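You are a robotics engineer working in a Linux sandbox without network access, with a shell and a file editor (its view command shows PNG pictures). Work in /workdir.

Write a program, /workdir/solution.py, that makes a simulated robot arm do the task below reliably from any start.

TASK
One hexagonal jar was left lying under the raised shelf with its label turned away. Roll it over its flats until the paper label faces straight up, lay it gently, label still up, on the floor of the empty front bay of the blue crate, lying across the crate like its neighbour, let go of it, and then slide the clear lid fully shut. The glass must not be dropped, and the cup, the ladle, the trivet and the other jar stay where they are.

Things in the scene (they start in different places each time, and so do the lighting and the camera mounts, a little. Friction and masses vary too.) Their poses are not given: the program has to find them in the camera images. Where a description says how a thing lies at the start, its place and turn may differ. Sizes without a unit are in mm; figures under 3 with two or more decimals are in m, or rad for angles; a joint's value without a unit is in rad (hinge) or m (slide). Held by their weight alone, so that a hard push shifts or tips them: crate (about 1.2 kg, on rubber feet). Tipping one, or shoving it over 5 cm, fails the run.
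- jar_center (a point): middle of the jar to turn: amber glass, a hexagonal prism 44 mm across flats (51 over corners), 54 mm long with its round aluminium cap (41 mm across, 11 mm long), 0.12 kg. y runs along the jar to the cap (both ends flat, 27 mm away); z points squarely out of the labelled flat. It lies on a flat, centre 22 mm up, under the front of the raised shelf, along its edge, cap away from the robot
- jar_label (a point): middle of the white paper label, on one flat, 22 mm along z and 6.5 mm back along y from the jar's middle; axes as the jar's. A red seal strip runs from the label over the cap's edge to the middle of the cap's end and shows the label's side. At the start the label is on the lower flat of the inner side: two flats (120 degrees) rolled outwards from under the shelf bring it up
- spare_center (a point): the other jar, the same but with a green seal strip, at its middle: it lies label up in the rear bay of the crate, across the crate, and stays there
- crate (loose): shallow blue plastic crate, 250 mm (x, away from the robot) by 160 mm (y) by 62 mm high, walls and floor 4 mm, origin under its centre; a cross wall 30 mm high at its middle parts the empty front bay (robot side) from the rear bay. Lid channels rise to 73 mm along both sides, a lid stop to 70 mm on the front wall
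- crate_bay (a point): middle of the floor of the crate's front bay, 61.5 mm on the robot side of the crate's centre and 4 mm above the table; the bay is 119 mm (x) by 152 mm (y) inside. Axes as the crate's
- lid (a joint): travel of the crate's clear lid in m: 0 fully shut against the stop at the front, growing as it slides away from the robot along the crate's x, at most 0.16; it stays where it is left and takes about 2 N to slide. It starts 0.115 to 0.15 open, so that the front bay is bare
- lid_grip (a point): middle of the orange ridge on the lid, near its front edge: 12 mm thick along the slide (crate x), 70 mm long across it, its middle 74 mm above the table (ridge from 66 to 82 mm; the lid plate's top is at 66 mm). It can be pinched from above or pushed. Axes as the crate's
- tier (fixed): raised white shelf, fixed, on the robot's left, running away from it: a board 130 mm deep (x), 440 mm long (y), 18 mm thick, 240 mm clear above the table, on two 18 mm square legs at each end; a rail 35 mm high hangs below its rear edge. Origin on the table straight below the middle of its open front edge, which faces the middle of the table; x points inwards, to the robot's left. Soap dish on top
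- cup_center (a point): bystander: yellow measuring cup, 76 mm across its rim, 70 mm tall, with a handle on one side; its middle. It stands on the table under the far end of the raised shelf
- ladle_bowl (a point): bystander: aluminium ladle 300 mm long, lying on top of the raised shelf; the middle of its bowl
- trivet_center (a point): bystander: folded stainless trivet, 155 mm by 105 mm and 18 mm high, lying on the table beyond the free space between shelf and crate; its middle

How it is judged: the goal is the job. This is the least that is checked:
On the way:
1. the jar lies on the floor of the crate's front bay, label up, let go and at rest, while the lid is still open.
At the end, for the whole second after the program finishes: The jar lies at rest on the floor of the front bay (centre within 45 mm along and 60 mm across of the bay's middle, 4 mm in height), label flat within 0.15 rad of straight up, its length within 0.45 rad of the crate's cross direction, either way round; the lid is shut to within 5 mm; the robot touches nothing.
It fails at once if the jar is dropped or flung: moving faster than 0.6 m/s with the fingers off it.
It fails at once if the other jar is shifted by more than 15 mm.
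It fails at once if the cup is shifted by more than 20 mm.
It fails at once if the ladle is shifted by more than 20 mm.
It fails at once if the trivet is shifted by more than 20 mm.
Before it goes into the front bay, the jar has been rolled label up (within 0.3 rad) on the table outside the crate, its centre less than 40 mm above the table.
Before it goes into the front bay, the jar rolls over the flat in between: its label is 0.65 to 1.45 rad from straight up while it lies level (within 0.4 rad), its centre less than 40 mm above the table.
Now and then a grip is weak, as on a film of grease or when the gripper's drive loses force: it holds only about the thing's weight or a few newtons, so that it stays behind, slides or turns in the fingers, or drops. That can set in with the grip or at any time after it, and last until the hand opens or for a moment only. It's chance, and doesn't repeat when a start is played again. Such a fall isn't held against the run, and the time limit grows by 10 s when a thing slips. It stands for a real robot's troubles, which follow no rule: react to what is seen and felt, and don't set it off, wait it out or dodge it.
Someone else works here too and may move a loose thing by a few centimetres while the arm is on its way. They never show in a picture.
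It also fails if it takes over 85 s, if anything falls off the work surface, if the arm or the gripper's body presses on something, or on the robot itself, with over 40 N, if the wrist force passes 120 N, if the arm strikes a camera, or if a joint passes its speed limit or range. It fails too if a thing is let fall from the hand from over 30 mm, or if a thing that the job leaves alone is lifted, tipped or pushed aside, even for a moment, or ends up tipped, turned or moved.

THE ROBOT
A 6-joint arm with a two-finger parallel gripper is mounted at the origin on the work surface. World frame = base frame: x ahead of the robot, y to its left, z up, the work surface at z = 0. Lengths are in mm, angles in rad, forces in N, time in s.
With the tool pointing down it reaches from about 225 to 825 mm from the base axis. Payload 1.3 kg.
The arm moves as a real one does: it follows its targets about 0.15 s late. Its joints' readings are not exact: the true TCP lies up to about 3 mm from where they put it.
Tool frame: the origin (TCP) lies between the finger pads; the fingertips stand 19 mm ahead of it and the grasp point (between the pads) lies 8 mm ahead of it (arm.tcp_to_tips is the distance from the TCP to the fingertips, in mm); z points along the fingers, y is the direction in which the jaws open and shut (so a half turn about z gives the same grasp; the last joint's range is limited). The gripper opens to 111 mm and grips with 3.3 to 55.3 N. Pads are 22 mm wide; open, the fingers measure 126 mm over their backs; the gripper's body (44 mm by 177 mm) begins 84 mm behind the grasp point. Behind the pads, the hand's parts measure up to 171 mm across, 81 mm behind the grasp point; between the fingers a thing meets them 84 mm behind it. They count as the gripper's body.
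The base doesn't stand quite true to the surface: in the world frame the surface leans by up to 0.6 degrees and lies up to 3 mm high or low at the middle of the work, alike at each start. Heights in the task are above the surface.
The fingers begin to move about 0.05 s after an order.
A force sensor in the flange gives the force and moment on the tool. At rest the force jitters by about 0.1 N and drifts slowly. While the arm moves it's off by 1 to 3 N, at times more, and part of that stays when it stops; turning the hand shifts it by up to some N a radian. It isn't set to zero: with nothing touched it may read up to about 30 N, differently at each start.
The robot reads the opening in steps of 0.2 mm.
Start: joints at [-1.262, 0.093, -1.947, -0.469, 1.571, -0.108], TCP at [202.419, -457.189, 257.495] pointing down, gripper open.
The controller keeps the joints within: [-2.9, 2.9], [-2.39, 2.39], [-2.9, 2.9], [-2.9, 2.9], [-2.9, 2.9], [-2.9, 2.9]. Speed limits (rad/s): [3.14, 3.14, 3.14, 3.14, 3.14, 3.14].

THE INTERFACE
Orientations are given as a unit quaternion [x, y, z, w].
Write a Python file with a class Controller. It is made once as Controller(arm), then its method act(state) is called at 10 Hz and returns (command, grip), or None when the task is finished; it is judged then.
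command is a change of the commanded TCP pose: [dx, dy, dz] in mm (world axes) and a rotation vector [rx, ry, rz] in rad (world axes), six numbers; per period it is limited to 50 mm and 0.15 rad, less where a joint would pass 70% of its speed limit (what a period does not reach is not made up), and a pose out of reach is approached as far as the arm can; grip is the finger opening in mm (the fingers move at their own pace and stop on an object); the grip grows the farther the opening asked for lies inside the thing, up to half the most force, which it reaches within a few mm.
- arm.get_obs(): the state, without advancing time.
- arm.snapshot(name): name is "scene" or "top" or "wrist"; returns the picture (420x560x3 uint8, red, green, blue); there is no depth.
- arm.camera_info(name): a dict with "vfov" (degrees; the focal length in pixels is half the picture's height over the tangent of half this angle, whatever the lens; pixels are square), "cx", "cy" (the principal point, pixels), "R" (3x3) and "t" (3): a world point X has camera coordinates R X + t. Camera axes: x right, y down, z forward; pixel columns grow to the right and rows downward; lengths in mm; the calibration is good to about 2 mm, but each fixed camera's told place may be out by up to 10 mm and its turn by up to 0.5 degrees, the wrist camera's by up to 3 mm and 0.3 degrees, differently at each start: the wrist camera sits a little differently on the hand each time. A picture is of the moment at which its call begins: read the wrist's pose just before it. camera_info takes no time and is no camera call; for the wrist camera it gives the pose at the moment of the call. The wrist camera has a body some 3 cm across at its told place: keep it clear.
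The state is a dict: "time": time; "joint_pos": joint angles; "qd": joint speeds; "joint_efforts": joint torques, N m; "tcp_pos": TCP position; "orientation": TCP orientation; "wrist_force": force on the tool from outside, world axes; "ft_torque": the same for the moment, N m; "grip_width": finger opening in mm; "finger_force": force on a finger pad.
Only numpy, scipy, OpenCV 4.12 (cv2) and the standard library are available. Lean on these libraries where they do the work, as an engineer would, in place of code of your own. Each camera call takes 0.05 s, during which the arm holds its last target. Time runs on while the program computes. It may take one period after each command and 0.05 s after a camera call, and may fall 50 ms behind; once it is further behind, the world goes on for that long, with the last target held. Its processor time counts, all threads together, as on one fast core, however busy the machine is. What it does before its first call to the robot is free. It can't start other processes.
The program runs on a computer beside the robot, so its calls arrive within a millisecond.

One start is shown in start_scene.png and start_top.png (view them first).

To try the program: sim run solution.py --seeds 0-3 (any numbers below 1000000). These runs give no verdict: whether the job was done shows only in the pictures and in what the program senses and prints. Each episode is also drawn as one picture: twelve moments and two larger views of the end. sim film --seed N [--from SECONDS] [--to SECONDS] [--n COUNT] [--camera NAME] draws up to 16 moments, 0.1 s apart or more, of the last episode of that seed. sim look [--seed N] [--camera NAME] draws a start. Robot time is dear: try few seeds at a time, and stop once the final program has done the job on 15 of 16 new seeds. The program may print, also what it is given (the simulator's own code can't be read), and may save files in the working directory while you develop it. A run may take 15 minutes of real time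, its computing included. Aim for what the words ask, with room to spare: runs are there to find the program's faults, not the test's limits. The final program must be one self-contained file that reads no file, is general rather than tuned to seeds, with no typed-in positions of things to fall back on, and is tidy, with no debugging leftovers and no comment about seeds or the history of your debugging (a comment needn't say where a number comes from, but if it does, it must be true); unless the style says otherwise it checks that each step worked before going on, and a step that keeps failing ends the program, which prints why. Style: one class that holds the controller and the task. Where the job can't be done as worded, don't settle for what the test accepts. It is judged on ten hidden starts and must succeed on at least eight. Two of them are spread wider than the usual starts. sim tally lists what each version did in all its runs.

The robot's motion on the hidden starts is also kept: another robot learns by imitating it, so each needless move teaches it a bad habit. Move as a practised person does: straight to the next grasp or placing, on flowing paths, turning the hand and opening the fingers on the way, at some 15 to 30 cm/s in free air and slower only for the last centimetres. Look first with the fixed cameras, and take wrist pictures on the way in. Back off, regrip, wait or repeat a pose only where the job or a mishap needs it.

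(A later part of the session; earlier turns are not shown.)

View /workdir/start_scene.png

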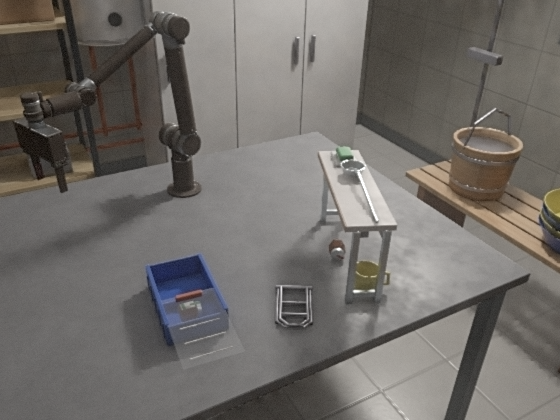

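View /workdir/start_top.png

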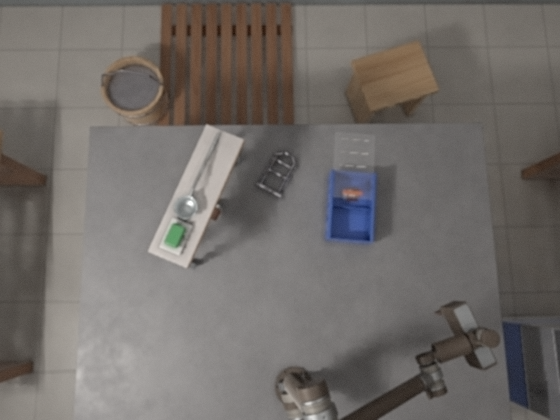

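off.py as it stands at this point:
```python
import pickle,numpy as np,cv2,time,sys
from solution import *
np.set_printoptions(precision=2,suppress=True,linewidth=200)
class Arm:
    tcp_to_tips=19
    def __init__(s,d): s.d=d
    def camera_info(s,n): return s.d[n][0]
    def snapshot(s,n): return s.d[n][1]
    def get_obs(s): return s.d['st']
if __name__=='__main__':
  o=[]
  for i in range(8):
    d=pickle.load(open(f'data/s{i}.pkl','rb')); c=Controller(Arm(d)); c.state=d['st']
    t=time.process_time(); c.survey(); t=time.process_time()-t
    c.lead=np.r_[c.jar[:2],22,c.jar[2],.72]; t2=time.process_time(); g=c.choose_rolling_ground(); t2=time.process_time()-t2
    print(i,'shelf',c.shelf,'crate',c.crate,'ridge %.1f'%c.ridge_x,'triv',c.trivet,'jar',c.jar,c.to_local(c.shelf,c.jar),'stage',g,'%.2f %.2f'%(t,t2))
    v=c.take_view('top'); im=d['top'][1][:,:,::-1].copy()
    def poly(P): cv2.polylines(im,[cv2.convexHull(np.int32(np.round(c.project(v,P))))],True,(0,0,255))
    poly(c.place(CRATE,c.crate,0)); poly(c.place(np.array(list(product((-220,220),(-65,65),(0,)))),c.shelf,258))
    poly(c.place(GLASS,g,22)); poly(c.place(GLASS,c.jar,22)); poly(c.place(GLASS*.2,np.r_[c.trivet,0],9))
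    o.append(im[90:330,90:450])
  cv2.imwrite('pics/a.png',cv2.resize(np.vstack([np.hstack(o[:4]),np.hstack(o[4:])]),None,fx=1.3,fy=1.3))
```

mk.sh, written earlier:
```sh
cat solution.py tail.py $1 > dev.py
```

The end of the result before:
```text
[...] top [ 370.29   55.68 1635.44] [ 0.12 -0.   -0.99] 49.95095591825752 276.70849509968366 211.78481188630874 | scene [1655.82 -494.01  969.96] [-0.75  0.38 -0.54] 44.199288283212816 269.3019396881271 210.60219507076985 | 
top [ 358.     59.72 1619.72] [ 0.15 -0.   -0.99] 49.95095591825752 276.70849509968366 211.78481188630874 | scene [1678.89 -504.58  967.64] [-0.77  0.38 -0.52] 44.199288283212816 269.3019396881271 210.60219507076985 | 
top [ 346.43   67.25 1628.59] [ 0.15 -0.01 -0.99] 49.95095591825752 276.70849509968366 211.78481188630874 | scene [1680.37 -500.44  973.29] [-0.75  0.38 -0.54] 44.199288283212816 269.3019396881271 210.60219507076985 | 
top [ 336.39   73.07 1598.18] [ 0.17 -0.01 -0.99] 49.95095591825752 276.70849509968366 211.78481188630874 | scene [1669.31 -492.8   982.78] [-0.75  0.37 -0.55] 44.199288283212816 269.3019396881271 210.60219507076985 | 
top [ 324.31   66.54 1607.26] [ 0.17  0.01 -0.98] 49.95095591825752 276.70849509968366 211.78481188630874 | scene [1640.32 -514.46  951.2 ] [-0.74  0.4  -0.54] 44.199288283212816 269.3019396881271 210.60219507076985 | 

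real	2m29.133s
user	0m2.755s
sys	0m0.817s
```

```bash
cd /workdir; cat > lk.py <<'E'
from off import *
import glob
d0=pickle.load(open('data/s4.pkl','rb')); o=[]
for f in sorted(glob.glob('looks/top_*.png')):
    d=dict(d0); im=cv2.imread(f); d['top']=(d0['top'][0],im[:,:,::-1].copy())
    c=Controller(Arm(d)); c.state=d['st']; v=c.take_view('top')
    errs=[]; fo=c.fit_outline
    def spy(*a): r=fo(*a); errs.append(r[1]); return r
    c.fit_outline=spy
    ok=c.locate_crate(v); c.shelf=c.locate_shelf(v)
    if not ok or c.ridge_x is None: print(f,'FAIL',ok,errs); o.append(im[90:330,110:450]); continue
    c.trivet=c.locate_trivet(v)
    uj=c.to_world(c.shelf,(0,-35)); c.lead=np.r_[uj,22,c.shelf[2],.72]; g=c.choose_rolling_ground()
    print(f[-7:-4],'err %.1f'%errs[-1],'crate',c.crate,'ridge',c.ridge_x,'shelf',c.shelf,'g',g)
    def poly(P,col=(0,0,255)): cv2.polylines(im,[cv2.convexHull(np.int32(np.round(c.project(v,P))))],True,col)
    poly(c.place(CRATE,c.crate,0)); poly(c.place(np.array(list(product((-220,220),(-65,65),(0,)))),c.shelf,258))
    poly(c.place(GLASS,g,22),(0,255,0)); poly(c.place(GLASS*.2,np.r_[c.trivet,0],9))
    cv2.putText(im,f[-7:-4],(115,320),0,.6,(0,255,255),1)
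    o.append(im[90:330,110:450])
for k in range(2):
    p=o[30*k:30*k+30]
    cv2.imwrite(f'pics/b{k}.png',np.vstack([np.hstack(p[i:i+6]) for i in range(0,30,6)]))
E
python3 lk.py
```

View /workdir/pics/b0.png

View /workdir/pics/b1.png

```text
200 err 2.4 crate [ 573.91 -287.83    0.11] ridge 44.5 shelf [685.  360.    0.1] g [579.28 -28.99  -0.35]
201 err 2.4 crate [ 544.12 -258.87    0.  ] ridge 37.5 shelf [520.   290.     0.08] g [499.38 -24.99   0.05]
202 err 3.6 crate [ 540.08 -205.13   -0.02] ridge 34.5 shelf [475.   220.     0.36] g [559.3   27.99  -1.05]
203 err 3.1 crate [ 547.33 -371.86    0.08] ridge 20.0 shelf [590.  280.    0.1] g [ 529.24 -107.28   -0.1 ]
204 err 3.2 crate [ 558.78 -239.26    0.06] ridge 36.0 shelf [565.   265.     0.26] g [579.28  28.99  -1.05]
205 err 2.4 crate [ 436.84 -295.27   -0.09] ridge 33.5 shelf [630. 250.  -0.] g [497.5  -49.92  -0.4 ]
206 err 2.8 crate [ 479.91 -307.64   -0.12] ridge 42.0 shelf [545.  180.   -0.2] g [474.61 -71.73  -0.45]
207 err 2.7 crate [ 631.23 -283.58   -0.03] ridge 21.0 shelf [625.   315.     0.32] g [537.3  -53.91   0.  ]
208 err 3.3 crate [ 457.11 -316.13    0.17] ridge 41.5 shelf [620.   185.    -0.06] g [557.2  -55.91  -1.2 ]
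209 err 1.8 crate [ 565.25 -276.16    0.08] ridge 49.0 shelf [580.   255.    -0.02] g [540.    0.   -0.7]
210 err 2.7 crate [ 582.46 -204.91    0.14] ridge 51.0 shelf [505.   235.    -0.32] g [359.55 -17.99  -0.35]
211 err 3.9 crate [ 532.72 -289.63   -0.14] ridge 50.5 shelf [675.   260.    -0.02] g [579.28 -28.99  -0.35]
212 err 2.3 crate [ 527.09 -332.29   -0.12] ridge 32.5 shelf [565.   265.    -0.16] g [519.35 -25.99  -0.35]
213 err 2.1 crate [ 574.54 -284.72    0.12] ridge 37.0 shelf [560. 300.  -0.] g [517.4  -51.91   0.  ]
214 err 2.2 crate [ 448.59 -234.7    -0.06] ridge 27.5 shelf [615.   190.     0.22] g [ 395.99 -450.77   -1.55]
215 err 3.6 crate [ 611.84 -314.84   -0.19] ridge 36.5 shelf [650.   185.    -0.34] g [616.9 -61.9  -1.2]
216 err 2.4 crate [ 521.47 -214.06    0.05] ridge 45.0 shelf [500.   340.     0.52] g [517.4   51.91  -0.6 ]
217 err 3.1 crate [ 634.92 -272.61   -0.03] ridge 19.5 shelf [700.   340.    -0.24] g [620.    0.   -0.3]
218 err 2.5 crate [ 479.4  -261.27    0.12] ridge 37.0 shelf [630.   400.    -0.06] g [500.    0.   -0.3]
219 err 3.8 crate [ 619.95 -347.83    0.  ] ridge 24.5 shelf [695. 340.  -0.] g [573.49 -86.67  -0.05]
220 err 2.9 crate [ 485.75 -260.14    0.07] ridge 45.5 shelf [620.   275.    -0.26] g [520.    0.   -0.3]
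221 err 2.3 crate [ 534.04 -282.79   -0.07] ridge 29.5 shelf [645.  300.   -0.4] g [519.35 -25.99  -0.35]
222 err 3.5 crate [ 582.84 -359.32   -0.11] ridge 37.0 shelf [585.   425.     0.54] g [ 548.84 -111.25   -0.1 ]
223 err 2.6 crate [ 458.96 -178.68   -0.23] ridge 44.5 shelf [495.   370.     0.34] g [454.83  68.74  -0.15]
224 err 3.1 crate [ 572.86 -333.55   -0.12] ridge 42.5 shelf [600.   240.    -0.48] g [557.2  -55.91  -0.8 ]
225 err 2.1 crate [ 550.79 -212.28   -0.17] ridge 21.0 shelf [670.   250.    -0.16] g [579.28  28.99  -1.05]
226 err 3.6 crate [ 500.09 -321.92    0.03] ridge 25.0 shelf [550.   270.     0.24] g [494.39 -74.72  -0.05]
227 err 2.3 crate [ 605.72 -358.32    0.07] ridge 17.0 shelf [470.  325.   -0.3] g [500.    0.   -0.3]
228 err 4.2 crate [ 538.17 -403.53   -0.  ] ridge 38.0 shelf [545.   175.    -0.42] g [ 523.21 -133.6    -0.55]
229 err 2.6 crate [ 460.16 -197.96   -0.14] ridge 49.5 shelf [660.   305.    -0.14] g [517.4   51.91  -0.6 ]
230 err 2.8 crate [ 429.25 -269.13   -0.18] ridge 21.5 shelf [540.  205.   -0.2] g [378.1  -37.94   0.  ]
231 err 2.8 crate [ 508.89 -392.3    -0.19] ridge 36.5 shelf [625.   355.    -0.06] g [ 496.77 -153.67   -0.2 ]
232 err 3.8 crate [ 499.16 -178.4     0.15] ridge 31.0 shelf [515.   265.     0.04] g [ 474.2  -399.41   -1.4 ]
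233 err 2.3 crate [ 490.42 -286.01   -0.21] ridge 49.5 shelf [580.   215.    -0.16] g [537.3  -53.91  -0.4 ]
234 err 3.2 crate [ 472.96 -142.51   -0.16] ridge 26.0 shelf [620.  405.    0.2] g [542.59 138.55  -0.85]
235 err 2.5 crate [ 492.14 -385.43   -0.19] ridge 22.0 shelf [505.   320.     0.26] g [ 465.08 -118.75   -0.15]
236 err 2.1 crate [ 466.95 -315.64   -0.04] ridge 30.0 shelf [515.  295.   -0.3] g [460.    0.   -0.3]
237 err 3.6 crate [ 625.19 -229.34    0.05] ridge 25.0 shelf [505.   165.     0.24] g [ 350.   -147.98   -0.3 ]
238 err 3.0 crate [ 468.15 -217.14   -0.16] ridge 26.5 shelf [670.   160.    -0.44] g [379.53  18.99   0.15]
239 err 3.7 crate [ 432.65 -306.01    0.02] ridge 27.5 shelf [570.   245.    -0.26] g [479.4  -23.99  -0.35]
240 err 2.7 crate [ 473.27 -261.05   -0.22] ridge 18.5 shelf [665.   165.     0.12] g [ 372.97 -470.     -1.6 ]
241 err 3.0 crate [ 562.23 -372.      0.04] ridge 50.0 shelf [505.   175.    -0.16] g [ 503.83 -128.65   -0.15]
242 err 2.2 crate [ 501.58 -279.83    0.07] ridge 34.0 shelf [495.  395.   -0.2] g [477.6   47.92  -0.2 ]
243 err 2.0 crate [ 534.6  -190.64   -0.06] ridge 51.5 shelf [465.   260.    -0.14] g [339.58  16.99   0.15]
244 err 3.3 crate [ 578.53 -317.73   -0.14] ridge 31.0 shelf [460.   210.     0.18] g [533.94 -80.7   -0.05]
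245 err 3.2 crate [ 555.44 -236.89   -0.06] ridge 26.5 shelf [650.   230.    -0.48] g [439.45  21.99  -0.25]
246 err 2.6 crate [ 472.53 -217.7     0.11] ridge 31.5 shelf [450.   315.    -0.04] g [437.8   43.93  -0.6 ]
247 err 3.2 crate [ 477.09 -277.91    0.12] ridge 44.0 shelf [655.   305.    -0.42] g [500.    0.   -0.7]
248 err 2.7 crate [ 615.22 -225.54    0.16] ridge 20.0 shelf [445.   260.    -0.16] g [419.48 -20.99  -0.75]
249 err 2.6 crate [ 434.39 -324.73    0.08] ridge 44.0 shelf [480.   280.    -0.18] g [440.    0.   -0.3]
250 err 2.3 crate [ 597.35 -292.51    0.08] ridge 20.0 shelf [600.   220.     0.18] g [619.23 -30.99  -0.75]
251 err 3.5 crate [ 535.84 -221.34   -0.23] ridge 35.5 shelf [455.   320.    -0.32] g [398.    39.93  -0.2 ]
252 err 2.2 crate [ 509.78 -228.57    0.1 ] ridge 48.0 shelf [530.   170.    -0.44] g [339.58 -16.99   0.05]
253 err 3.0 crate [ 556.96 -129.12    0.08] ridge 17.5 shelf [545.   225.    -0.34] g [ 289.86 -177.71   -0.45]
254 err 3.0 crate [ 533.24 -317.3    -0.1 ] ridge 49.0 shelf [690.   295.    -0.04] g [579.28 -28.99  -0.35]
255 err 3.5 crate [ 467.4  -200.29   -0.13] ridge 42.5 shelf [485.   260.    -0.22] g [379.53  18.99   0.15]
256 err 2.5 crate [ 503.7  -176.29   -0.1 ] ridge 38.5 shelf [500.   330.     0.18] g [494.39  74.72  -0.55]
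257 err 2.9 crate [ 605.85 -244.97   -0.04] ridge 28.5 shelf [610.  320.   -0.1] g [559.3   27.99  -0.25]
258 err 2.7 crate [ 552.48 -223.86    0.12] ridge 36.5 shelf [560.   385.     0.22] g [517.4   51.91  -0.2 ]
259 err 3.3 crate [ 402.01 -404.78   -0.13] ridge 42.5 shelf [565.   265.    -0.22] g [457.7  -45.92  -0.4 ]
```

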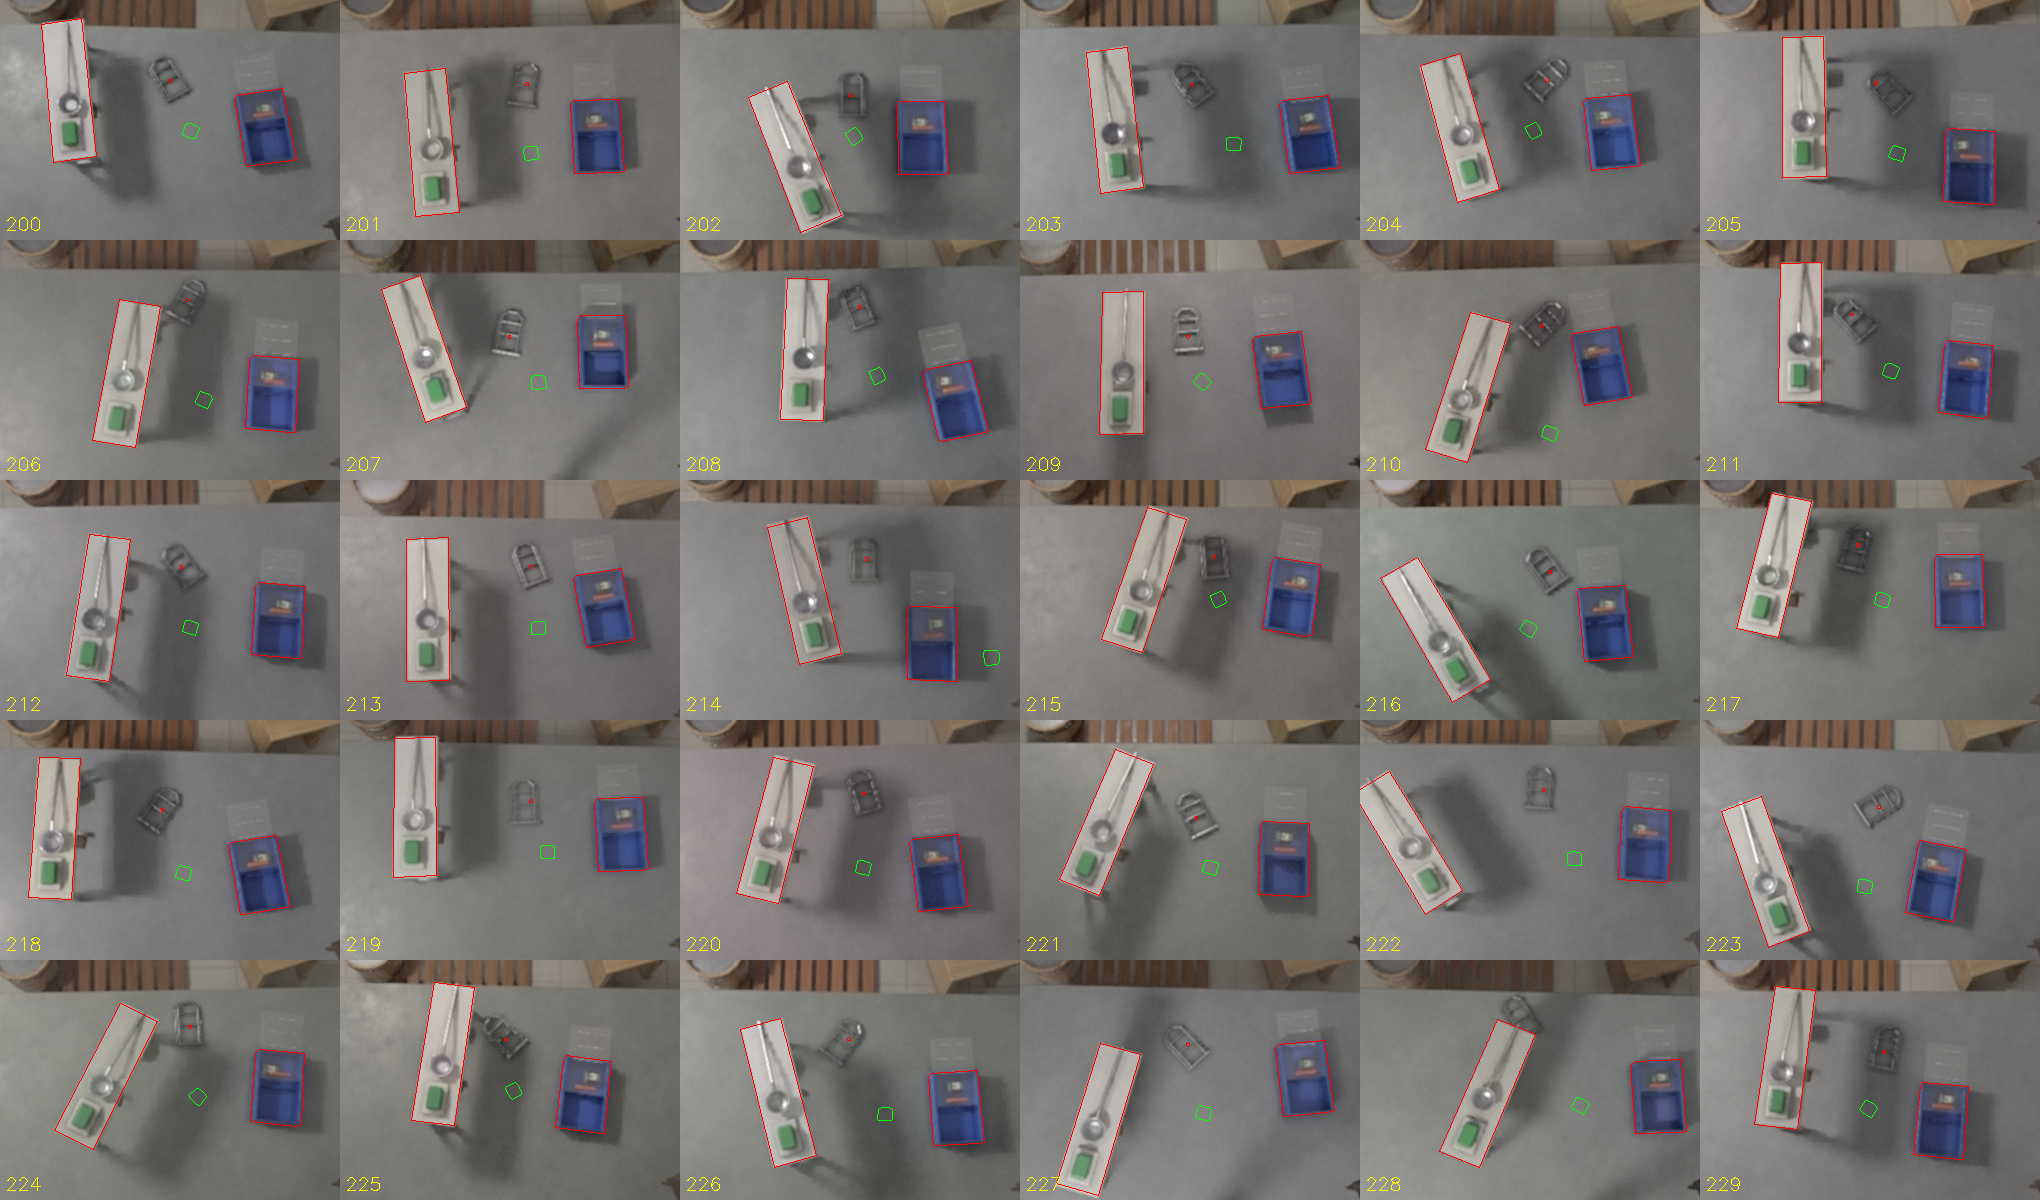

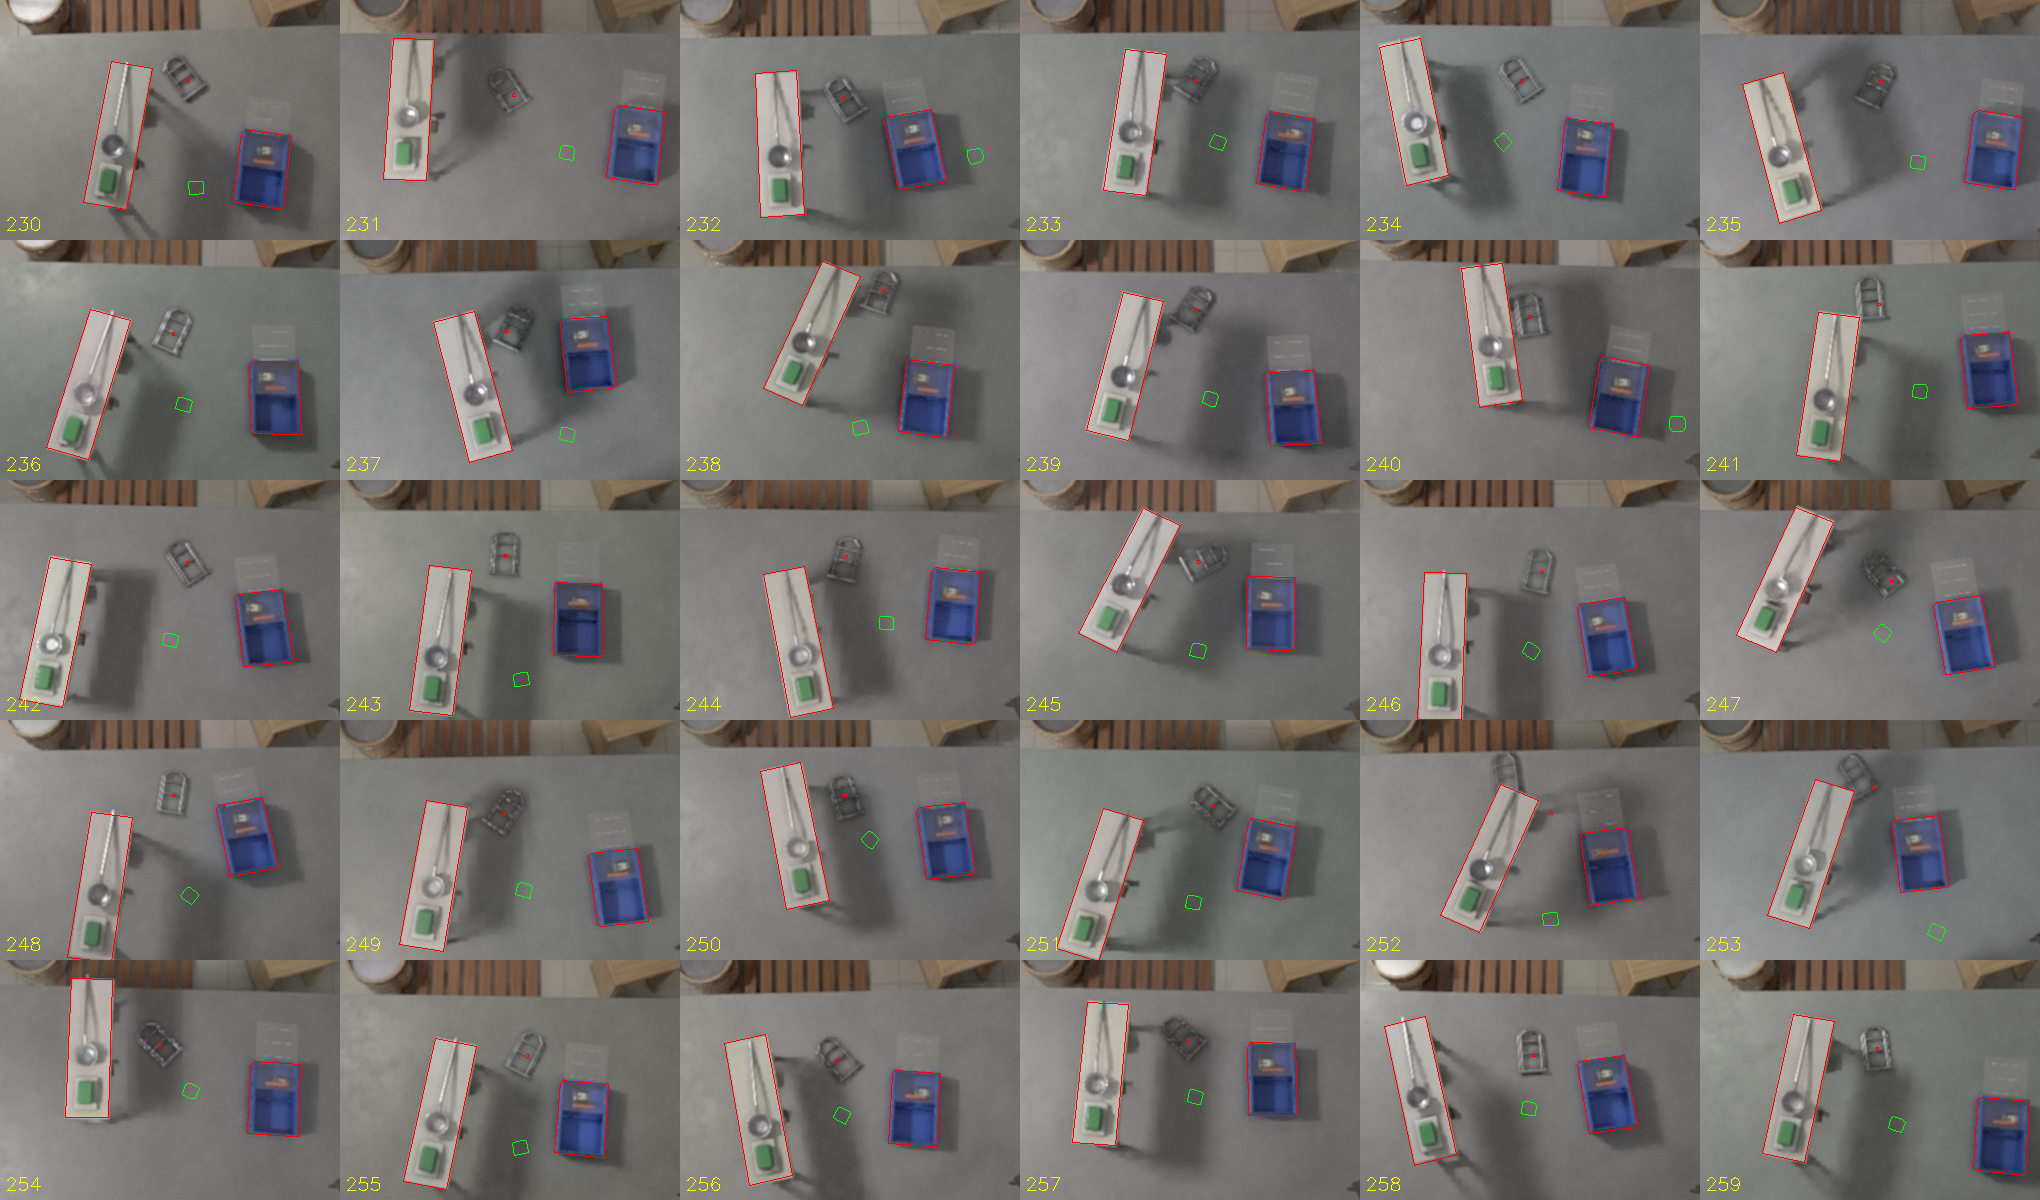

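```bash
cd /workdir; sh mk.sh && sim run dev.py --seeds 202,237,240,253 | tee out.txt | grep -v drawn; python3 audit.py $(grep tag out.txt | awk '{print $2}'); sim tally | tail -2
```

```text
seed 202: ran (24.47 s, 0.12 s of it while the program computed)
  peaks (forces smoothed over 0.04 s; joint_speed as a share of its limit): {'wrist_N': 20.11, 'joint_speed': 0.55}
  printed:
    tag 67459
      3.2 s  plan draw out [ 0.49  0.9  84.  ] jar [450.4  187.52   0.49] label -2
      8.9 s  plan roll [-0.58 -0.45 84.  ] jar [ 271.47 -206.81   -0.58] label -2
     12.6 s  plan roll [-0.6  -0.67 84.  ] jar [ 251.73 -230.56   -0.6 ] label -1
     19.0 s  The jar lies label up in the front bay.
     23.1 s  The lid is shut.
seed 237: ran (24.24 s, 0.09 s of it while the program computed)
  peaks (forces smoothed over 0.04 s; joint_speed as a share of its limit): {'wrist_N': 12.1, 'joint_speed': 0.51}
  printed:
    tag 100203
      2.9 s  plan draw out [ 0.16  0.9  84.  ] jar [516.91 168.31   0.16] label -2
      8.4 s  plan roll [-0.28 -0.45 84.  ] jar [ 340.41 -123.12   -0.28] label -2
     12.2 s  plan roll [-0.28 -0.67 84.  ] jar [ 329.74 -151.65   -0.28] label -1
     18.8 s  The jar lies label up in the front bay.
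     22.9 s  The lid is shut.
seed 240: ran (26.15 s, 0.1 s of it while the program computed)
  peaks (forces smoothed over 0.04 s; joint_speed as a share of its limit): {'wrist_N': 9.43, 'joint_speed': 0.59}
  printed:
    tag 47205
      2.9 s  plan draw out [ 0.23  0.72 84.  ] jar [652.89 151.16   0.23] label -2
      8.4 s  plan roll [-1.19 -0.45 84.  ] jar [623.24 -61.1   -1.19] label -2
     12.2 s  plan roll [-1.23 -0.67 84.  ] jar [600.56 -81.4   -1.23] label -1
     20.9 s  The jar lies label up in the front bay.
     24.8 s  The lid is shut.
seed 253: ran (23.82 s, 0.12 s of it while the program computed)
  peaks (forces smoothed over 0.04 s; joint_speed as a share of its limit): {'wrist_N': 18.69, 'joint_speed': 0.6}
  printed:
    tag 66098
      2.6 s  plan draw out [-0.37  0.72 84.  ] jar [472.25 216.16  -0.37] label -2
      8.2 s  plan roll [-0.58 -0.45 84.  ] jar [ 271.01 -206.74   -0.58] label -2
     11.7 s  plan roll [-0.61 -0.67 84.  ] jar [ 251.45 -229.68   -0.61] label -1
     18.4 s  The jar lies label up in the front bay.
     22.5 s  The lid is shut.
4 run
67459 T23.1 cam 49 hand 49 legs 96 qmax [1.26 0.74 2.7  1.87 2.3  2.54] ff 28-28 
    jar0 [-26. -29.] jarmoved 2 bay [-4. -1.] top-wrist [ 6. -6.] shove [-2.6  0.1] ridge -101.5 miss []
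100203 T22.9 cam 48 hand 48 legs 71 qmax [1.26 0.77 2.64 1.66 2.43 2.46] ff 9-28 
    jar0 [ 22. -28.] jarmoved 2 bay [-0. -2.] top-wrist [-7.  1.] shove [-2.5  0.2] ridge -102.0 miss []
47205 T24.8 cam 27 hand 27 legs 73 qmax [1.26 1.   2.52 2.11 2.28 2.15] ff 25-28 
    jar0 [ 31. -27.] jarmoved 2 bay [-1. -1.] top-wrist [-12.  -6.] shove [-2.3  0.2] ridge -102.0 miss []
66098 T22.5 cam 26 hand 26 legs 58 qmax [1.26 0.9  2.7  2.09 2.28 2.34] ff 28-28 
    jar0 [-46. -24.] jarmoved 4 bay [2. 3.] top-wrist [ -7. -16.] shove [-0.4  0.1] ridge -102.5 miss []
version 13, dev.py: 4 runs, on seeds 202,237,240,253; peak wrist force 20 N, highest fall 0 mm, largest shift of a thing to be left alone 10 mm
The program as it stands hasn't run.
```

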